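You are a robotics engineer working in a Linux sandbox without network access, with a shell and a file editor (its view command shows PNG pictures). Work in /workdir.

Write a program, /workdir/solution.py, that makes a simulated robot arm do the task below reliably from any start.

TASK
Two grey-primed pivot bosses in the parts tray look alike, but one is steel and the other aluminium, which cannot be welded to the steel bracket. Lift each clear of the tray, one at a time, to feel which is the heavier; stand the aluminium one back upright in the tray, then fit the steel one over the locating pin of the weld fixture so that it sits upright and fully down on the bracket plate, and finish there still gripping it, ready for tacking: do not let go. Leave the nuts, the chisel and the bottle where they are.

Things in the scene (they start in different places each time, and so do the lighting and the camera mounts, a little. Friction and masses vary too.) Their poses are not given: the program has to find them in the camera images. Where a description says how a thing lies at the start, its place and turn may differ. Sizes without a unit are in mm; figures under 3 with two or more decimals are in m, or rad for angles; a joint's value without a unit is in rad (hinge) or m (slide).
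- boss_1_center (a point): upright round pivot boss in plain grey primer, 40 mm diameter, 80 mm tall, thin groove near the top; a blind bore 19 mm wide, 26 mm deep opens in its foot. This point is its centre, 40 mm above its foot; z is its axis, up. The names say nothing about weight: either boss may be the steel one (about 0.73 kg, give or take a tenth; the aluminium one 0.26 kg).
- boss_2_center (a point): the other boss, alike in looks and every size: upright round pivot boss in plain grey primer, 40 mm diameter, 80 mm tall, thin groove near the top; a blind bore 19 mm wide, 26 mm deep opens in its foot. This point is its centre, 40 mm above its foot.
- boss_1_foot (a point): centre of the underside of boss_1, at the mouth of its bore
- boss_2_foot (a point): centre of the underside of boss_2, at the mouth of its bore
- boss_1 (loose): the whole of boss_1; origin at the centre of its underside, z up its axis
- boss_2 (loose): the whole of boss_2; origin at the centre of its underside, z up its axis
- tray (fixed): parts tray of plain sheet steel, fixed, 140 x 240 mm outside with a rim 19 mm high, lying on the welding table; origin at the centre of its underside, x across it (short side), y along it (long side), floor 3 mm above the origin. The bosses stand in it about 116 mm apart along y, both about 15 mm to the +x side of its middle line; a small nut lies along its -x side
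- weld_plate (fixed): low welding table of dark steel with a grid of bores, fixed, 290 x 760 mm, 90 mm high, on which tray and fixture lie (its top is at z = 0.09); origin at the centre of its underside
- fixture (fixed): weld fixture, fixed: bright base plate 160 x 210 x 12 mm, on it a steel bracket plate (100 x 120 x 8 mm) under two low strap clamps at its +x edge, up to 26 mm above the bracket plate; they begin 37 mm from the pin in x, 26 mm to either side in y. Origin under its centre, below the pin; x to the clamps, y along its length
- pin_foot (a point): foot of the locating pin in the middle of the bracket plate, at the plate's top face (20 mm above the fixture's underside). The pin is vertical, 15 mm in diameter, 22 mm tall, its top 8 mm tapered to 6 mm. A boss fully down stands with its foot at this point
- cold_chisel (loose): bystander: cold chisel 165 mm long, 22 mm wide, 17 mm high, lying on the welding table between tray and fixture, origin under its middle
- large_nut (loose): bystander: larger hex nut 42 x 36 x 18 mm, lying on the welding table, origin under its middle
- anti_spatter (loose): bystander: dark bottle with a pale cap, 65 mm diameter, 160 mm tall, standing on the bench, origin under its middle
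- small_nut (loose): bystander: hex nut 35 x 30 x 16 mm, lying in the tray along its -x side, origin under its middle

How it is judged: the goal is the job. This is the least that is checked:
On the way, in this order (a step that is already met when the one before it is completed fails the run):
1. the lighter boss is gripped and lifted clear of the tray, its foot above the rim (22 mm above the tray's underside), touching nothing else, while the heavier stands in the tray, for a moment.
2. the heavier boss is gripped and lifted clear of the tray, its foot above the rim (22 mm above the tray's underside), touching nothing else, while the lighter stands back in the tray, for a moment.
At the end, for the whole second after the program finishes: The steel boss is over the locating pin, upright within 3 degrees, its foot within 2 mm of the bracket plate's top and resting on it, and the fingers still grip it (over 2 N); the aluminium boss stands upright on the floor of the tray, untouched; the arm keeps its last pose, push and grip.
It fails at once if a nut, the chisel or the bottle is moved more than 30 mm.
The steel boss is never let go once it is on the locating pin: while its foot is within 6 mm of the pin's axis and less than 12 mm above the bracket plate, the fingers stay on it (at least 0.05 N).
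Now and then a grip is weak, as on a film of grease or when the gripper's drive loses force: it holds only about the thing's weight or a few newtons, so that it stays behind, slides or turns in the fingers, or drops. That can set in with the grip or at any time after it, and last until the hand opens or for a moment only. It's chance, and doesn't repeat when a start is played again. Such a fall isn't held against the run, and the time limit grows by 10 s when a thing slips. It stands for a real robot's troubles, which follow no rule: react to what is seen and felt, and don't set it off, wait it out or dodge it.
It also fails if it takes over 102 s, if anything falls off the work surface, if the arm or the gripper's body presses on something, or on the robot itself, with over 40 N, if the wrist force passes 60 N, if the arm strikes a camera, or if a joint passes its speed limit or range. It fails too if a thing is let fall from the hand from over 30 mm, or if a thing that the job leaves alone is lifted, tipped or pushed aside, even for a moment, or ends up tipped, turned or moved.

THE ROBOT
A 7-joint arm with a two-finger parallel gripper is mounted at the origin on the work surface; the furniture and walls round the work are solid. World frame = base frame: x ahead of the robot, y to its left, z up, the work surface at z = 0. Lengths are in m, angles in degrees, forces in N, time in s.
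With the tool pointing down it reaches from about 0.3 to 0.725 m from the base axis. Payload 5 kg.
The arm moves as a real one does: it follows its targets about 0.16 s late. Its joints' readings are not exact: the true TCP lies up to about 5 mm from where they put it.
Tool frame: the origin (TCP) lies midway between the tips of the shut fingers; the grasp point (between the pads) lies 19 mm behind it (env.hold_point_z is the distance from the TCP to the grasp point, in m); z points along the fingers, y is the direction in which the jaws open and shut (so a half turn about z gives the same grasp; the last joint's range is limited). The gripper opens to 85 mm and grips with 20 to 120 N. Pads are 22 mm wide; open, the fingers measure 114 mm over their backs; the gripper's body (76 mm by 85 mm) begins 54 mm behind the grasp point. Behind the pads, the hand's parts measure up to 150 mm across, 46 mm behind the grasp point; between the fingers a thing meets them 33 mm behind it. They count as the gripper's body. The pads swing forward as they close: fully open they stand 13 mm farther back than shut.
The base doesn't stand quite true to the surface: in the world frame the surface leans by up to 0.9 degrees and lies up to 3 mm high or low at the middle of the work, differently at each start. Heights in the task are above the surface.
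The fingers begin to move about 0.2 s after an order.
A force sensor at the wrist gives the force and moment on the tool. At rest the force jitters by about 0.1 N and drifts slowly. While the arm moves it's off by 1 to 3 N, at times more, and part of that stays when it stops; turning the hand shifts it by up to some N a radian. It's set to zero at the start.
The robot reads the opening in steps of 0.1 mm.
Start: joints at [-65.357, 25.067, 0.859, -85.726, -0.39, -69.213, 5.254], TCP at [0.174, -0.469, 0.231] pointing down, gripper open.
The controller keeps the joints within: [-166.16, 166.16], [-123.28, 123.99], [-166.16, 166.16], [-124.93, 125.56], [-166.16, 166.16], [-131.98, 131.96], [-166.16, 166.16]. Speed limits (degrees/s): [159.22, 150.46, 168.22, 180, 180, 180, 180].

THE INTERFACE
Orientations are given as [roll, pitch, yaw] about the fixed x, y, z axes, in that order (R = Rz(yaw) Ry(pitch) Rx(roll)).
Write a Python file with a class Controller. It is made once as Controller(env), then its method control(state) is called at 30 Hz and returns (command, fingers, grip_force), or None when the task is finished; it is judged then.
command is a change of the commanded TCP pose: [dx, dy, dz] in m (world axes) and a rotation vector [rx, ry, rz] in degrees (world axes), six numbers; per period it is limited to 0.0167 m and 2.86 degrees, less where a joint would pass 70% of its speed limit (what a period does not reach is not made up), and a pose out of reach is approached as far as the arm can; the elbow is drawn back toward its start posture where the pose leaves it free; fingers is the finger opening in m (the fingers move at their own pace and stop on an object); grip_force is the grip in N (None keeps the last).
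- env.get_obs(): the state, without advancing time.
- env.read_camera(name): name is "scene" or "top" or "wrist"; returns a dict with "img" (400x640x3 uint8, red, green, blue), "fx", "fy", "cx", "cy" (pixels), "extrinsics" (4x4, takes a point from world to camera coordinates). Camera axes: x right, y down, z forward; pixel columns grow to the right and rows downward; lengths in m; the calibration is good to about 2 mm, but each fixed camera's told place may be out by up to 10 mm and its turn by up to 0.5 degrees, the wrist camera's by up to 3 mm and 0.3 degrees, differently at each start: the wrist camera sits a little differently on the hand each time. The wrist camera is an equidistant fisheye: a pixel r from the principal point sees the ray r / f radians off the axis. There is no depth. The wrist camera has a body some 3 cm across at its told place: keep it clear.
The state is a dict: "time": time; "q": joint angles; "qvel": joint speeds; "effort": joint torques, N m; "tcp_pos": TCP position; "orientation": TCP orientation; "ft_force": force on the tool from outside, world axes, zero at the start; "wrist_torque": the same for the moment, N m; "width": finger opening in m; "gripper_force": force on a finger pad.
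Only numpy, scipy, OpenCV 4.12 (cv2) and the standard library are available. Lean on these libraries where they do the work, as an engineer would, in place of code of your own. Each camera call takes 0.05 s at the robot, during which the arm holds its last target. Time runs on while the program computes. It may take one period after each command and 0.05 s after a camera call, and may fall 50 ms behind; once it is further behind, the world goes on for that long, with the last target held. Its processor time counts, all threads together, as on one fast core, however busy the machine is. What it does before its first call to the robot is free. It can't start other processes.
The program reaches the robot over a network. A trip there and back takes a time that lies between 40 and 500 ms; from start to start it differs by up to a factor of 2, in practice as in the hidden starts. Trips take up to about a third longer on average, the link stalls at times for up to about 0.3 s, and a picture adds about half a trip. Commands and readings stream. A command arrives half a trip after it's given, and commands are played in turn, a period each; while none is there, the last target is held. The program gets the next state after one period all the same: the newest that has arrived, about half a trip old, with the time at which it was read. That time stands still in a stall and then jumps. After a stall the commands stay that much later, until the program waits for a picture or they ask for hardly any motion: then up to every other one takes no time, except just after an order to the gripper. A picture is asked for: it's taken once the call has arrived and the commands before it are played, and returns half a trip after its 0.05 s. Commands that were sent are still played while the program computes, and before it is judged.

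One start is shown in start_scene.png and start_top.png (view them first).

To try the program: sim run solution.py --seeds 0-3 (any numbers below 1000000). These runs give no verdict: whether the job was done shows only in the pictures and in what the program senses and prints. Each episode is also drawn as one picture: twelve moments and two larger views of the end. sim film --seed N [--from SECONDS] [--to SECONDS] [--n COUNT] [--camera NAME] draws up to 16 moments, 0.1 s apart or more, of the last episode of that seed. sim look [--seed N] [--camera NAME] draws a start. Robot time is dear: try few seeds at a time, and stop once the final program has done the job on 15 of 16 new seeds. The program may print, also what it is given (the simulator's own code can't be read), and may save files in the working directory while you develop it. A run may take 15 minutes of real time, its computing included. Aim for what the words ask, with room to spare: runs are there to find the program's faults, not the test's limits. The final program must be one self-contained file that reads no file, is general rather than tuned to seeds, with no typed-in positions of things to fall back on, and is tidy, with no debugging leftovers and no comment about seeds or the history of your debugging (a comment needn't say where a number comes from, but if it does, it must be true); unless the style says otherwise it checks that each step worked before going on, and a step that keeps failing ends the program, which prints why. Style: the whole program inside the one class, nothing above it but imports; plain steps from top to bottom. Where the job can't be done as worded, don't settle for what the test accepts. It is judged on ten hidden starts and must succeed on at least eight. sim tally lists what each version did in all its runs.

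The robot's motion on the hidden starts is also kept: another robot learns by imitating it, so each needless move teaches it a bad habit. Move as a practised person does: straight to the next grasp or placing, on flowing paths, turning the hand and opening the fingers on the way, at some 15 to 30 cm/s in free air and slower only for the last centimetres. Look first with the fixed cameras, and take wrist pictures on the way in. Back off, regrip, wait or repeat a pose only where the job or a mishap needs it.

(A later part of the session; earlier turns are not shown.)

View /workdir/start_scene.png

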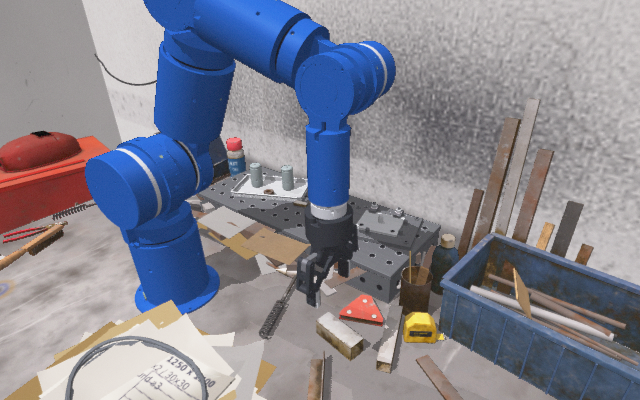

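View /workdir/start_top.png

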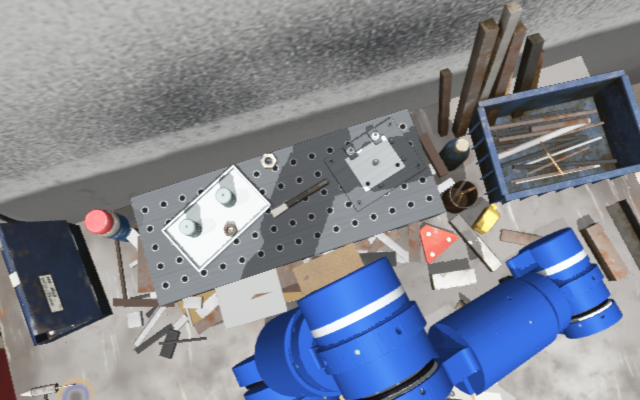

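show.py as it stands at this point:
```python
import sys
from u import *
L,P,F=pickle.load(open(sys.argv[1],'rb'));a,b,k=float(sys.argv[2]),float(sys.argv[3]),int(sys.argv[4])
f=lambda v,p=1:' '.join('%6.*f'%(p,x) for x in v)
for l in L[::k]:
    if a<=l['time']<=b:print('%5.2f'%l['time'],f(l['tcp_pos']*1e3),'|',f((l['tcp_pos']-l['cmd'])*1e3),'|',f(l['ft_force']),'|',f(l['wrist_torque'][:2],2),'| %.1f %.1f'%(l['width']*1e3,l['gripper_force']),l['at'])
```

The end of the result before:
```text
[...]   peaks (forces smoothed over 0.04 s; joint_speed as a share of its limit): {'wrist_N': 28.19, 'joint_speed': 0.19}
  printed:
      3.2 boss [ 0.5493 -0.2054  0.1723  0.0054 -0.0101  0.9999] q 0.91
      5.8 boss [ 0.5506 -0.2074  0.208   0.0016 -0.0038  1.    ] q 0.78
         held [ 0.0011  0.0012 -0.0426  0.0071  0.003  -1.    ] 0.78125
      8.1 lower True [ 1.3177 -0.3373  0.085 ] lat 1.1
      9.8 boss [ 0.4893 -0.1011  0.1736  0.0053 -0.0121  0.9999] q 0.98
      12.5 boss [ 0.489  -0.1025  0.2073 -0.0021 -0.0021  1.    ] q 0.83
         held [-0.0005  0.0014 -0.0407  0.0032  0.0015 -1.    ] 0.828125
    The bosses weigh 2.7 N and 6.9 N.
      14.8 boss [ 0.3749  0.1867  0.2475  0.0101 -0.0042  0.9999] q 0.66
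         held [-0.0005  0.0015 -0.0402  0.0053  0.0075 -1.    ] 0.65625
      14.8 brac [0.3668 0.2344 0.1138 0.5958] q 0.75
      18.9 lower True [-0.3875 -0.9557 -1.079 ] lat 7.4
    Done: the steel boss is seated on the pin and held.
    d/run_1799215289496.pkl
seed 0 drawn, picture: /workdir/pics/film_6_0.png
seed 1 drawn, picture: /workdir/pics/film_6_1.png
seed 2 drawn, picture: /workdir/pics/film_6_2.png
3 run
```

View /workdir/pics/film_6_1.png

```bash
cd /workdir; python3 show.py d/run_1799215285804.pkl 3 9 3;echo;  python3 show.py d/run_1799215285804.pkl 14.5 30 3; echo;python3 show.py d/run_1799215301291.pkl 22.5 30 2
```

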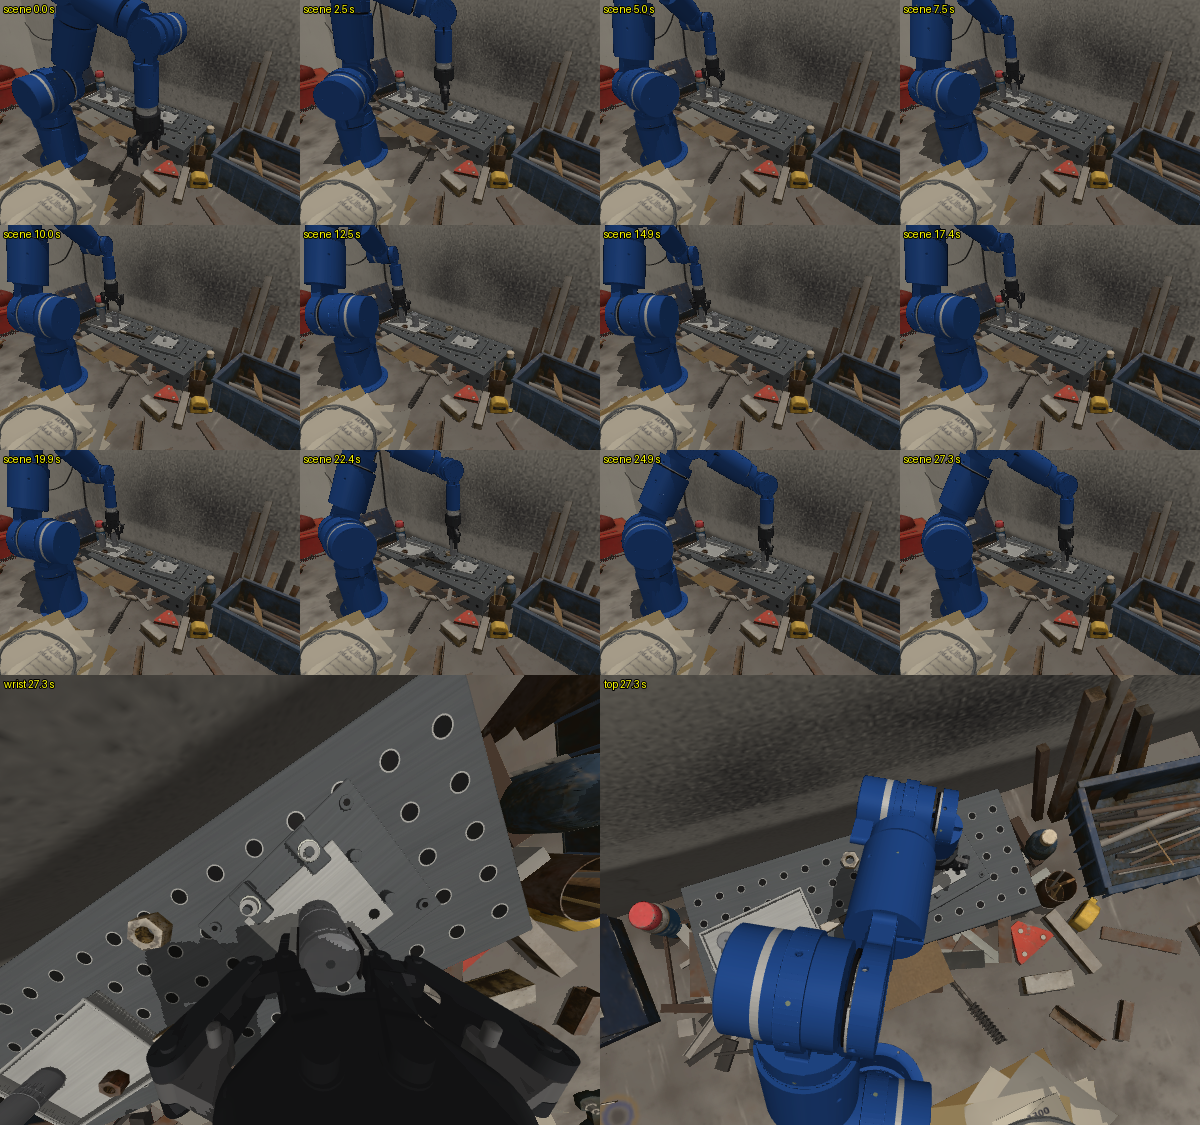

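```text
 3.04  507.1 -256.2  213.5 |  -24.3  -11.4   15.6 |   -1.0    0.0    0.9 |   0.02   0.01 | 70.0 0.0 pick/close_on/glide
 3.48  532.1 -243.5  199.0 |    1.3    1.0    3.0 |   -1.3   -0.1   -0.1 |   0.00   0.04 | 70.0 0.0 pick/close_on/glide
 3.58  531.3 -245.3  199.3 |    2.1   -1.7   10.3 |   -1.4   -0.4   -0.1 |  -0.01   0.06 | 70.0 0.0 pick/close_on/glide
 3.65  531.1 -246.0  199.4 |    3.4   -3.1   20.9 |   -1.5   -0.2   -0.2 |  -0.00   0.04 | 70.0 0.0 pick/close_on/glide
 3.78  532.3 -247.0  199.0 |    4.9   -4.3   31.3 |   -1.6   -0.6    0.3 |  -0.01   0.07 | 70.0 0.0 pick/close_on/glide
 3.87  534.1 -246.9  196.1 |    6.6   -4.2   39.5 |   -0.5   -0.4    0.6 |  -0.01   0.02 | 70.0 0.0 pick/close_on/glide
 3.96  531.5 -245.6  187.3 |    4.1   -2.9   41.3 |   -1.3    0.2   -0.0 |  -0.00   0.04 | 70.0 0.0 pick/close_on/glide
 4.08  527.9 -243.7  173.2 |    0.4   -1.0   34.6 |   -1.4   -0.8    0.1 |   0.01   0.06 | 70.0 0.0 pick/close_on/glide
 4.17  528.2 -243.4  163.5 |    0.7   -0.7   26.9 |   -1.3   -0.8    0.3 |   0.01   0.04 | 70.0 0.0 pick/close_on/glide
 4.28  528.0 -243.2  152.5 |    0.6   -0.5   15.9 |   -1.0   -0.4    0.4 |  -0.01   0.04 | 70.0 0.0 pick/close_on/pause
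 4.38  527.0 -242.9  142.1 |   -0.4   -0.3    5.5 |   -2.0    0.1   -0.5 |   0.00   0.06 | 70.0 0.0 pick/close_on/pause
 4.47  526.7 -242.8  137.5 |   -0.8   -0.1    0.9 |   -1.2    0.1   -0.7 |   0.01   0.05 | 70.0 0.0 pick/close_on/pause
 4.57  527.0 -242.8  136.6 |   -0.5   -0.1    0.0 |   -1.1   -0.3   -0.0 |   0.00   0.04 | 70.0 0.0 pick/close_on/pause
 4.67  526.8 -242.6  136.6 |   -0.7    0.1    0.1 |   -1.3   -0.3   -0.2 |  -0.00   0.05 | 63.0 0.0 pick/close_on/pause
 4.76  526.3 -242.5  136.7 |   -1.1    0.2    0.1 |   -1.3   -0.4    0.1 |   0.00   0.04 | 50.8 0.0 pick/close_on/pause
 4.87  526.0 -242.5  136.9 |   -1.5    0.2    0.0 |    0.1   -0.0   11.1 |   0.22  -0.23 | 39.8 24.5 pick/lift/glide
 4.97  525.9 -242.5  136.9 |   -1.5    0.2   -3.6 |   -0.1   -0.5    9.9 |   0.14  -0.27 | 39.6 25.5 pick/lift/glide
 5.08  526.1 -242.6  136.9 |   -1.4    0.1  -12.5 |   -2.8    0.9   13.2 |   0.42   0.23 | 39.6 25.8 pick/lift/glide
 5.17  526.1 -242.6  136.9 |   -1.4    0.1  -23.2 |   -2.8    0.5   10.9 |   0.38   0.22 | 39.6 25.6 pick/lift/glide
 5.28  526.5 -242.5  137.3 |   -0.9    0.2  -30.6 |   -1.8   -0.4   -3.1 |   0.03   0.09 | 39.6 25.5 pick/lift/glide
 5.38  527.0 -242.4  139.8 |   -0.4    0.3  -30.7 |   -1.4   -0.0   -3.1 |   0.01   0.05 | 39.6 25.5 pick/lift/glide
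 5.47  526.3 -242.1  146.6 |   -1.2    0.6  -24.0 |   -1.5   -0.2   -3.4 |   0.01   0.06 | 39.6 25.5 pick/lift/pause
 5.58  527.5 -242.6  158.3 |    0.1    0.0  -12.3 |   -1.7   -0.3   -2.2 |   0.00   0.05 | 39.6 25.5 pick/lift/pause
 5.99  527.7 -243.3  172.2 |    0.2   -0.6    1.6 |   -1.1    0.0   -2.9 |   0.02   0.05 | 39.6 25.5 pick/lift/pause
 6.11  527.8 -243.2  172.3 |    0.4   -0.5    1.7 |   -1.2   -0.2   -2.8 |   0.02   0.05 | 39.6 25.5 pick/lift/pause
 6.19  527.8 -243.2  172.3 |    0.4   -0.5    4.2 |   -1.3   -0.2   -3.1 |   0.01   0.05 | 39.6 25.5 put_back/lower/lower
 6.31  528.1 -243.0  172.5 |    0.6   -0.3    9.7 |   -1.4   -0.2   -3.0 |   0.02   0.05 | 39.6 25.5 put_back/lower/lower
 6.40  528.0 -243.2  172.9 |    0.6   -0.5   17.9 |   -1.2   -0.2   -3.0 |   0.02   0.04 | 39.6 25.5 put_back/lower/lower
 6.51  527.3 -243.3  172.3 |   -0.1   -0.6   25.0 |   -1.8   -0.4   -2.5 |   0.01   0.05 | 39.6 25.5 put_back/lower/lower
 6.58  527.3 -243.4  170.1 |   -0.2   -0.7   27.4 |   -2.5   -0.2   -2.5 |   0.04   0.15 | 39.6 25.5 put_back/lower/lower
 6.70  529.7 -244.0  162.2 |    2.2   -1.3   21.9 |   -0.0   -0.4   -1.8 |   0.00   0.01 | 39.6 25.5 put_back/lower/lower
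 6.79  527.9 -243.2  153.1 |    0.4   -0.5   14.0 |   -1.5   -0.5   -3.3 |   0.01   0.06 | 39.6 25.5 put_back/lower/lower
 6.90  526.7 -242.8  145.2 |   -0.8   -0.1    6.8 |   -1.8   -0.2   -2.4 |   0.02   0.07 | 39.6 25.5 put_back/lower/lower
 6.98  527.0 -242.9  142.2 |   -0.4   -0.2    4.1 |   -1.3   -0.2   -2.8 |   0.01   0.05 | 39.6 25.5 put_back/lower/lower
 7.10  527.6 -243.0  140.5 |    0.1   -0.3    2.8 |   -1.3   -0.0   -2.6 |   0.01   0.05 | 39.6 25.5 put_back/lower/lower
 7.18  527.7 -243.1  140.0 |    0.2   -0.4    2.7 |   -1.5   -0.0   -2.5 |   0.01   0.05 | 39.6 25.5 put_back/lower/lower
 7.30  527.7 -243.1  139.3 |    0.3   -0.4    2.5 |   -1.3   -0.1   -2.7 |   0.01   0.05 | 39.6 25.5 put_back/lower/lower
 7.39  527.7 -243.1  138.8 |    0.2   -0.4    2.3 |   -1.4   -0.2   -2.5 |  -0.00   0.05 | 39.6 25.5 put_back/lower/lower
 7.50  527.6 -243.1  138.2 |    0.1   -0.4    2.1 |   -1.3   -0.3   -2.7 |   0.01   0.04 | 39.6 25.5 put_back/lower/lower
 7.60  527.5 -243.0  137.6 |    0.1   -0.3    2.0 |   -1.2   -0.2   -2.7 |   0.02   0.05 | 39.6 25.5 put_back/lower/lower
 7.68  527.5 -243.0  137.3 |    0.0   -0.3    2.0 |   -1.4   -0.2   -2.7 |   0.02   0.04 | 39.6 25.5 put_back/lower/lower
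 7.81  527.5 -243.1  136.9 |   -0.0   -0.4    0.0 |   -1.1    0.4    8.7 |   0.31  -0.01 | 39.6 26.9 put_back/lower/lower
 7.91  527.5 -243.2  136.9 |    0.0   -0.5   -0.0 |   -1.6    0.9   12.7 |   0.43   0.03 | 39.6 27.4 put_back/pause
 7.97  527.5 -243.2  136.8 |    0.0   -0.5   -0.1 |   -2.0    1.3   17.6 |   0.56   0.06 | 39.6 28.0 put_back/pause
 8.09  527.4 -243.2  136.8 |   -0.1   -0.5   -0.1 |    0.4    0.8   20.2 |   0.44  -0.36 | 39.6 28.3 put_back/pause
 8.20  527.3 -243.1  136.8 |   -0.1   -0.4   -0.1 |    2.2   -0.7   18.1 |   0.12  -0.68 | 39.6 28.0 put_back/pause
 8.30  527.0 -242.8  136.6 |   -0.4   -0.1   -0.9 |   -1.1   -0.2    0.0 |  -0.00   0.03 | 51.7 0.0 pick/approach/glide
 8.38  526.9 -242.7  136.4 |   -0.6   -0.0   -5.2 |   -1.4   -0.2    0.1 |   0.00   0.04 | 63.8 0.0 pick/approach/glide
 8.49  526.6 -242.6  136.1 |   -0.8    0.1  -16.0 |   -1.2   -0.3    0.1 |   0.00   0.04 | 70.0 0.0 pick/approach/glide
 8.58  526.7 -242.6  136.2 |   -0.6   -0.3  -32.0 |   -1.4   -0.0   -0.3 |   0.00   0.06 | 70.0 0.0 pick/approach/glide
 8.71  527.4 -242.9  137.9 |    2.1   -4.2  -46.1 |   -1.2   -0.7    0.2 |   0.00   0.04 | 70.0 0.0 pick/approach/glide
 8.78  526.1 -242.5  140.1 |    6.7  -15.1  -53.8 |   -0.5   -0.1   -0.9 |   0.00   0.04 | 70.0 0.0 pick/approach/glide
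 8.91  524.9 -242.8  153.9 |   15.6  -34.6  -43.6 |   -1.5   -0.8   -0.5 |  -0.00   0.04 | 70.0 0.0 pick/approach/glide
 8.98  525.1 -243.2  167.1 |   28.0  -58.1  -30.9 |   -1.4   -1.2    0.9 |  -0.04   0.02 | 70.0 0.0 pick/approach/glide

14.57  385.7  175.6  213.3 |    9.4  -48.7    2.8 |   -2.4   -2.1   -6.8 |  -0.03   0.18 | 39.1 26.1 carry/glide
14.66  380.3  196.9  214.5 |    4.1  -27.6    3.9 |   -3.1   -0.9   -6.7 |   0.08   0.14 | 39.1 26.1 seat/glide
15.13  376.0  223.9  211.1 |   -0.1   -2.5    0.9 |   -2.3   -1.8   -6.7 |  -0.06   0.08 | 39.1 26.1 seat/glide
15.23  376.3  223.7  211.2 |    0.7  -10.5    2.9 |   -2.0   -1.8   -6.7 |  -0.03   0.10 | 39.1 26.1 seat/glide
15.33  376.7  224.0  211.5 |    1.9  -24.0    6.5 |   -2.1   -1.5   -6.8 |  -0.02   0.09 | 39.1 26.1 seat/glide
15.43  377.2  224.4  211.5 |    3.1  -37.9   10.3 |   -1.8   -2.2   -6.4 |  -0.10   0.08 | 39.1 26.1 seat/glide
15.51  377.1  227.0  210.8 |    3.5  -44.2   14.0 |   -1.9   -3.1   -6.4 |  -0.18   0.07 | 39.1 26.1 seat/glide
15.62  375.5  237.6  208.2 |    2.1  -36.3   16.0 |   -0.6   -2.8   -5.9 |  -0.14   0.05 | 39.1 26.1 seat/glide
15.72  373.1  252.7  203.9 |   -0.2  -21.3   14.4 |   -1.2   -1.3   -6.2 |   0.02   0.07 | 39.1 26.1 seat/glide
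15.81  371.7  263.1  199.9 |   -1.6  -10.9   11.0 |   -2.2   -1.2   -6.3 |   0.03   0.10 | 39.1 26.1 seat/glide
15.90  370.9  272.3  195.0 |   -2.4   -1.7    7.4 |   -1.7   -0.2   -7.1 |   0.15   0.08 | 38.9 26.1 seat/lower/lower
16.02  371.7  274.5  190.8 |   -1.7    0.5    6.2 |   -2.0   -1.5   -6.9 |   0.03   0.10 | 38.9 26.0 seat/lower/lower
16.12  373.6  272.3  189.9 |    0.2   -1.7    8.3 |   -1.6   -1.8   -6.9 |  -0.05   0.07 | 38.9 26.1 seat/lower/lower
16.21  374.6  271.2  189.6 |    1.2   -2.8   11.0 |   -2.0   -2.2   -6.7 |  -0.07   0.09 | 39.1 26.1 seat/lower/lower
16.32  374.7  272.6  187.6 |    1.3   -1.5   12.0 |   -2.0   -1.6   -6.5 |  -0.01   0.13 | 38.9 26.1 seat/lower/lower
16.40  374.7  273.6  185.6 |    1.3   -0.4   13.0 |   -2.6   -1.9   -6.4 |  -0.02   0.11 | 38.9 26.1 seat/lower/lower
16.51  375.1  274.6  182.4 |    1.8    0.6   12.8 |   -1.9   -1.4   -6.6 |  -0.04   0.09 | 38.9 26.1 seat/lower/lower
16.63  375.9  275.3  179.2 |    2.5    1.3   12.6 |   -1.6   -1.4   -6.6 |  -0.00   0.06 | 38.9 26.1 seat/lower/lower
16.73  375.1  274.9  176.4 |    1.7    0.8   12.1 |   -2.0   -1.1   -6.8 |  -0.04   0.10 | 38.9 26.1 seat/lower/lower
16.83  374.1  274.3  172.8 |    0.8    0.2    9.7 |   -2.0   -1.5   -6.7 |  -0.04   0.10 | 38.9 26.1 seat/lower/lower
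16.93  373.9  274.0  169.7 |    0.6   -0.0    7.2 |   -1.5   -2.0   -6.7 |  -0.03   0.08 | 38.9 26.1 seat/lower/lower
17.02  373.6  273.5  166.9 |    0.2   -0.5    4.8 |   -3.1   -3.5   -4.5 |  -0.48   0.32 | 39.1 26.2 seat/lower/lower
17.12  373.3  273.1  164.6 |   -0.1   -0.9    2.9 |   -3.0   -3.9   -5.8 |  -0.58   0.30 | 39.1 26.0 seat/lower/lower
17.23  373.2  273.2  163.3 |   -0.2   -0.8    2.0 |   -2.6   -4.1   -6.2 |  -0.57   0.27 | 39.1 26.1 seat/lower/lower
17.32  372.9  273.1  162.6 |   -0.4   -0.9    1.7 |   -2.3   -3.4   -6.5 |  -0.45   0.14 | 39.1 26.0 seat/lower/lower
17.43  372.5  273.0  161.9 |   -0.8   -1.0    1.4 |   -1.9   -2.6   -6.7 |  -0.22   0.05 | 38.9 26.0 seat/lower/lower
17.52  372.1  272.7  161.3 |   -1.2   -1.3    1.2 |   -1.9   -1.6   -6.9 |  -0.07   0.05 | 38.9 26.0 seat/lower/lower
17.63  371.6  272.3  160.5 |   -1.8   -1.7    0.8 |   -1.9   -1.5   -7.0 |  -0.05   0.07 | 38.9 26.1 seat/lower/lower
17.70  371.7  272.3  160.3 |   -1.7   -1.7    1.0 |   -2.4   -1.9   -7.0 |  -0.07   0.11 | 38.9 26.1 seat/lower/lower
17.82  372.7  273.0  160.5 |   -0.6   -1.0    1.6 |   -2.2   -2.7   -6.6 |  -0.29   0.17 | 38.9 26.1 seat/lower/lower
17.92  372.9  273.1  160.3 |   -0.4   -0.9    1.8 |   -2.5   -2.9   -6.4 |  -0.37   0.20 | 38.9 26.1 seat/lower/lower
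18.02  373.1  273.1  159.9 |   -0.3   -0.9    1.8 |   -2.6   -3.5   -6.2 |  -0.46   0.23 | 38.9 26.1 seat/lower/lower
18.12  373.1  273.2  159.6 |   -0.2   -0.8    1.9 |   -2.8   -3.9   -6.2 |  -0.58   0.27 | 39.1 26.1 seat/lower/lower
18.22  373.2  273.3  159.3 |   -0.1   -0.7    2.0 |   -3.0   -4.5   -6.1 |  -0.66   0.32 | 39.1 26.1 seat/lower/lower
18.32  373.2  273.3  158.9 |   -0.1   -0.6    2.0 |   -3.0   -4.7   -5.9 |  -0.74   0.33 | 39.1 26.1 seat/lower/lower
18.38  373.3  273.4  158.7 |   -0.0   -0.5    2.2 |   -3.1   -4.7   -5.8 |  -0.77   0.35 | 39.1 26.1 seat/lower/lower
18.52  373.3  273.4  158.1 |    0.0   -0.4    2.0 |   -3.3   -5.3   -5.7 |  -0.85   0.38 | 39.1 26.1 seat/lower/lower
18.62  373.3  273.4  157.7 |    0.1   -0.4    2.0 |   -4.3   -5.5   -1.6 |  -0.89   0.58 | 39.1 26.5 seat/lower/lower
18.70  373.3  273.4  157.7 |    0.1   -0.4    0.0 |   -5.2   -6.2    3.2 |  -0.93   0.78 | 39.1 26.9 seat
18.81  373.3  273.3  157.6 |    0.0   -0.5    0.0 |   -5.8   -6.1    8.1 |  -0.90   0.87 | 39.1 27.3 seat
18.93  373.4  273.3  157.5 |    0.2   -0.4   -0.2 |   -9.6   -7.5   19.4 |  -1.04   1.61 | 39.1 28.5 seat
19.02  373.5  273.4  157.7 |    0.3   -0.3   -0.1 |   -6.9   -7.1    3.7 |  -1.07   1.12 | 39.1 27.0 seat
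19.13  373.5  273.5  157.9 |    0.3   -0.2    0.3 |   -3.9   -6.6   -7.9 |  -1.14   0.54 | 38.9 26.1 seat
19.20  373.5  273.6  158.1 |    0.3   -0.2    0.6 |   -4.4   -7.0   -7.9 |  -1.23   0.64 | 38.9 26.1 seat
19.29  373.6  273.6  158.2 |    0.4   -0.2    0.8 |   -5.0   -6.9   -6.0 |  -1.22   0.77 | 38.9 26.3 seat
19.43  373.7  273.6  158.0 |    0.5   -0.1    0.8 |   -5.2   -7.1   -5.3 |  -1.31   0.84 | 38.9 26.3 seat
19.52  373.7  273.6  158.0 |    0.5   -0.1    0.9 |   -5.0   -7.0   -5.2 |  -1.29   0.78 | 38.9 26.3 seat
19.62  373.7  273.6  157.9 |    0.5   -0.2    1.0 |   -4.6   -6.7   -5.4 |  -1.24   0.71 | 38.9 26.3 seat

22.52  462.3  -82.4  205.9 |  -27.8   36.0   12.9 |   -0.2    1.2   -7.3 |   0.10   0.07 | 39.1 26.3 seat/glide
22.58  465.5  -85.6  205.1 |  -29.3   38.7   15.1 |    0.4    2.5   -6.9 |   0.16   0.12 | 39.1 26.3 seat/glide
22.66  470.7  -92.1  203.5 |  -26.9   35.7   16.7 |   -0.2    1.1   -6.8 |   0.13   0.12 | 39.1 26.3 seat/glide
22.73  476.4  -99.9  201.0 |  -22.3   29.4   17.3 |    0.6    0.3   -7.0 |   0.07   0.04 | 39.1 26.3 seat/glide
22.78  481.8 -107.2  198.3 |  -17.0   22.3   16.9 |    0.4    1.3   -7.0 |   0.02   0.00 | 39.1 26.3 seat/glide
22.86  488.4 -116.3  194.4 |  -10.5   13.2   14.4 |    1.4    1.0   -7.0 |  -0.02  -0.03 | 39.1 26.3 seat/glide
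22.92  492.7 -122.3  191.2 |   -6.2    7.1   11.6 |    1.9    0.1   -7.5 |  -0.08  -0.12 | 39.1 26.3 seat/glide
22.98  495.2 -127.1  187.6 |   -3.6    2.4    8.0 |    1.8   -0.1   -7.0 |  -0.11  -0.12 | 39.1 26.3 seat/glide
23.03  495.4 -128.8  185.0 |   -3.5    0.6    6.7 |    1.2    0.3   -8.1 |  -0.09  -0.09 | 39.1 26.3 seat/lower/lower
23.11  495.8 -129.6  182.7 |   -3.1   -0.1    6.5 |   -0.9    1.1   -8.9 |   0.00   0.13 | 39.1 26.2 seat/lower/lower
23.16  498.0 -129.8  182.4 |   -0.8   -0.3    8.1 |    0.9    0.5   -7.4 |   0.00  -0.05 | 39.1 26.3 seat/lower/lower
23.26  500.4 -129.3  181.5 |    1.5    0.1    9.2 |    1.0    1.1   -7.3 |   0.03  -0.05 | 39.1 26.3 seat/lower/lower
23.32  499.9 -128.9  180.1 |    1.0    0.6    9.8 |    0.0    1.2   -7.3 |   0.04   0.02 | 39.1 26.3 seat/lower/lower
23.38  499.4 -128.8  178.6 |    0.5    0.7   10.3 |    0.3    1.1   -7.2 |   0.05   0.03 | 39.1 26.3 seat/lower/lower
23.46  499.1 -129.0  176.7 |    0.2    0.5   10.4 |    0.3    1.1   -7.5 |   0.04   0.02 | 39.1 26.3 seat/lower/lower
23.52  499.0 -129.3  175.1 |    0.1    0.1   10.9 |    0.4    1.0   -7.7 |   0.03   0.01 | 39.1 26.3 seat/lower/lower
23.58  499.1 -129.6  173.8 |    0.2   -0.1   11.5 |   -0.1    1.1   -7.4 |   0.02   0.02 | 39.1 26.3 seat/lower/lower
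23.63  499.1 -129.7  172.7 |    0.3   -0.2   12.4 |    0.1    0.8   -7.7 |   0.03   0.01 | 39.1 26.3 seat/lower/lower
23.73  499.3 -129.8  170.7 |    0.5   -0.4   12.4 |    0.0    0.9   -7.8 |   0.04   0.03 | 39.1 26.3 seat/lower/lower
23.79  499.5 -129.9  169.3 |    0.6   -0.4   12.9 |    0.5    0.7   -7.4 |   0.03   0.02 | 39.1 26.3 seat/lower/lower
23.86  499.7 -129.9  167.7 |    0.8   -0.4   12.7 |    0.2    1.1   -7.2 |   0.02   0.02 | 39.1 26.3 seat/lower/lower
23.93  499.6 -129.9  165.4 |    0.8   -0.4   11.3 |    0.5    0.8   -7.3 |   0.03   0.01 | 39.1 26.3 seat/lower/lower
23.98  499.5 -129.9  163.1 |    0.6   -0.4    9.6 |    0.8    1.6   -7.3 |   0.03   0.02 | 39.1 26.3 seat/lower/lower
24.05  499.1 -129.8  160.5 |    0.2   -0.4    7.3 |   -1.4    0.9   -5.8 |  -0.05   0.47 | 39.1 26.2 seat/lower/lower
24.12  498.3 -130.0  157.8 |   -0.6   -0.5    4.8 |   -2.7   -0.1   -7.3 |  -0.17   0.65 | 39.1 26.1 seat/lower/lower
24.18  498.2 -130.0  156.1 |   -0.6   -0.5    3.5 |   -2.5    0.0   -7.0 |  -0.20   0.64 | 39.1 26.1 seat/lower/lower
24.25  498.3 -130.0  154.9 |   -0.5   -0.5    2.5 |   -2.5   -0.2   -6.8 |  -0.23   0.71 | 39.1 26.1 seat/lower/lower
24.31  498.3 -130.0  154.3 |   -0.4   -0.5    2.1 |   -3.0   -0.5   -6.6 |  -0.29   0.84 | 39.1 26.1 seat/lower/lower
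24.38  498.4 -130.0  153.7 |   -0.3   -0.5    1.8 |   -3.6   -0.6   -6.7 |  -0.34   0.94 | 39.1 26.1 seat/lower/lower
24.46  498.4 -130.0  153.0 |   -0.2   -0.4    1.4 |   -3.7   -0.7   -6.5 |  -0.35   0.96 | 39.1 26.1 seat/lower/lower
24.52  498.4 -130.0  152.4 |   -0.1   -0.4    1.1 |   -3.4   -0.6   -6.9 |  -0.37   0.94 | 39.1 26.1 seat/lower/lower
24.59  498.3 -129.9  151.9 |   -0.1   -0.3    0.8 |   -3.5   -0.9   -6.9 |  -0.37   0.90 | 39.1 26.1 seat/lower/lower
24.66  498.3 -129.9  151.4 |   -0.0   -0.3    0.6 |   -3.2   -0.7   -6.9 |  -0.38   0.85 | 39.1 26.1 seat/lower/lower
24.73  498.2 -129.8  150.8 |   -0.0   -0.2    0.3 |   -2.7   -0.5   -6.7 |  -0.37   0.78 | 39.1 26.1 seat/lower/lower
24.79  498.2 -129.8  150.3 |   -0.1   -0.2    0.1 |   -2.5   -0.3   -5.9 |  -0.31   0.71 | 39.1 26.2 seat/lower/lower
24.86  498.1 -129.8  150.1 |   -0.2   -0.2   -0.1 |   -5.9    4.1   20.7 |   0.42   1.23 | 39.1 28.1 seat
24.92  498.2 -129.9  150.1 |    0.0   -0.3   -0.2 |   -7.3    4.0   20.8 |   0.41   1.50 | 39.1 28.2 seat
24.99  498.2 -130.0  150.1 |   -0.0   -0.3   -0.3 |   -6.8    4.7   24.2 |   0.51   1.41 | 39.1 28.5 seat
25.05  498.3 -130.0  150.1 |    0.0   -0.3   -0.5 |   -7.4    5.3   27.5 |   0.67   1.48 | 39.1 28.7 seat
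25.11  498.3 -130.0  150.1 |    0.0   -0.3   -0.6 |   -7.6    5.3   28.2 |   0.67   1.56 | 39.1 28.6 seat
25.18  498.3 -130.0  150.1 |    0.0   -0.3   -0.7 |   -7.8    5.5   28.6 |   0.68   1.57 | 39.1 28.7 seat
25.24  498.3 -130.0  150.1 |    0.0   -0.3   -0.8 |   -7.6    5.3   27.7 |   0.67   1.56 | 39.1 28.7 seat
25.32  498.3 -130.0  150.1 |    0.0   -0.3   -0.9 |   -7.2    5.0   26.2 |   0.61   1.51 | 39.1 28.5 seat
25.39  498.3 -130.0  150.1 |    0.0   -0.3   -0.9 |   -7.3    4.8   24.7 |   0.56   1.45 | 39.1 28.4 seat
25.45  498.2 -130.0  150.1 |    0.0   -0.3   -1.0 |   -6.8    4.5   23.3 |   0.52   1.41 | 39.1 28.3 seat
25.52  498.2 -129.9  150.1 |   -0.0   -0.3   -1.1 |   -6.4    4.2   21.5 |   0.46   1.34 | 39.1 28.2 seat
25.59  498.2 -129.9  150.1 |   -0.0   -0.3   -1.2 |   -6.2    4.0   19.9 |   0.41   1.27 | 39.1 28.0 seat
25.65  498.2 -129.9  150.1 |   -0.0   -0.3   -1.3 |   -5.8    3.7   18.5 |   0.36   1.22 | 39.1 27.9 seat
25.73  498.2 -129.9  150.1 |   -0.0   -0.3   -1.4 |   -5.4    3.4   16.8 |   0.31   1.15 | 39.1 27.8 seat
25.79  498.2 -129.9  150.1 |   -0.0   -0.3   -1.5 |   -5.1    3.1   15.0 |   0.25   1.10 | 39.1 27.7 seat
25.86  498.2 -129.9  150.2 |   -0.1   -0.3   -1.5 |   -4.8    2.8   13.5 |   0.20   1.02 | 39.1 27.5
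```

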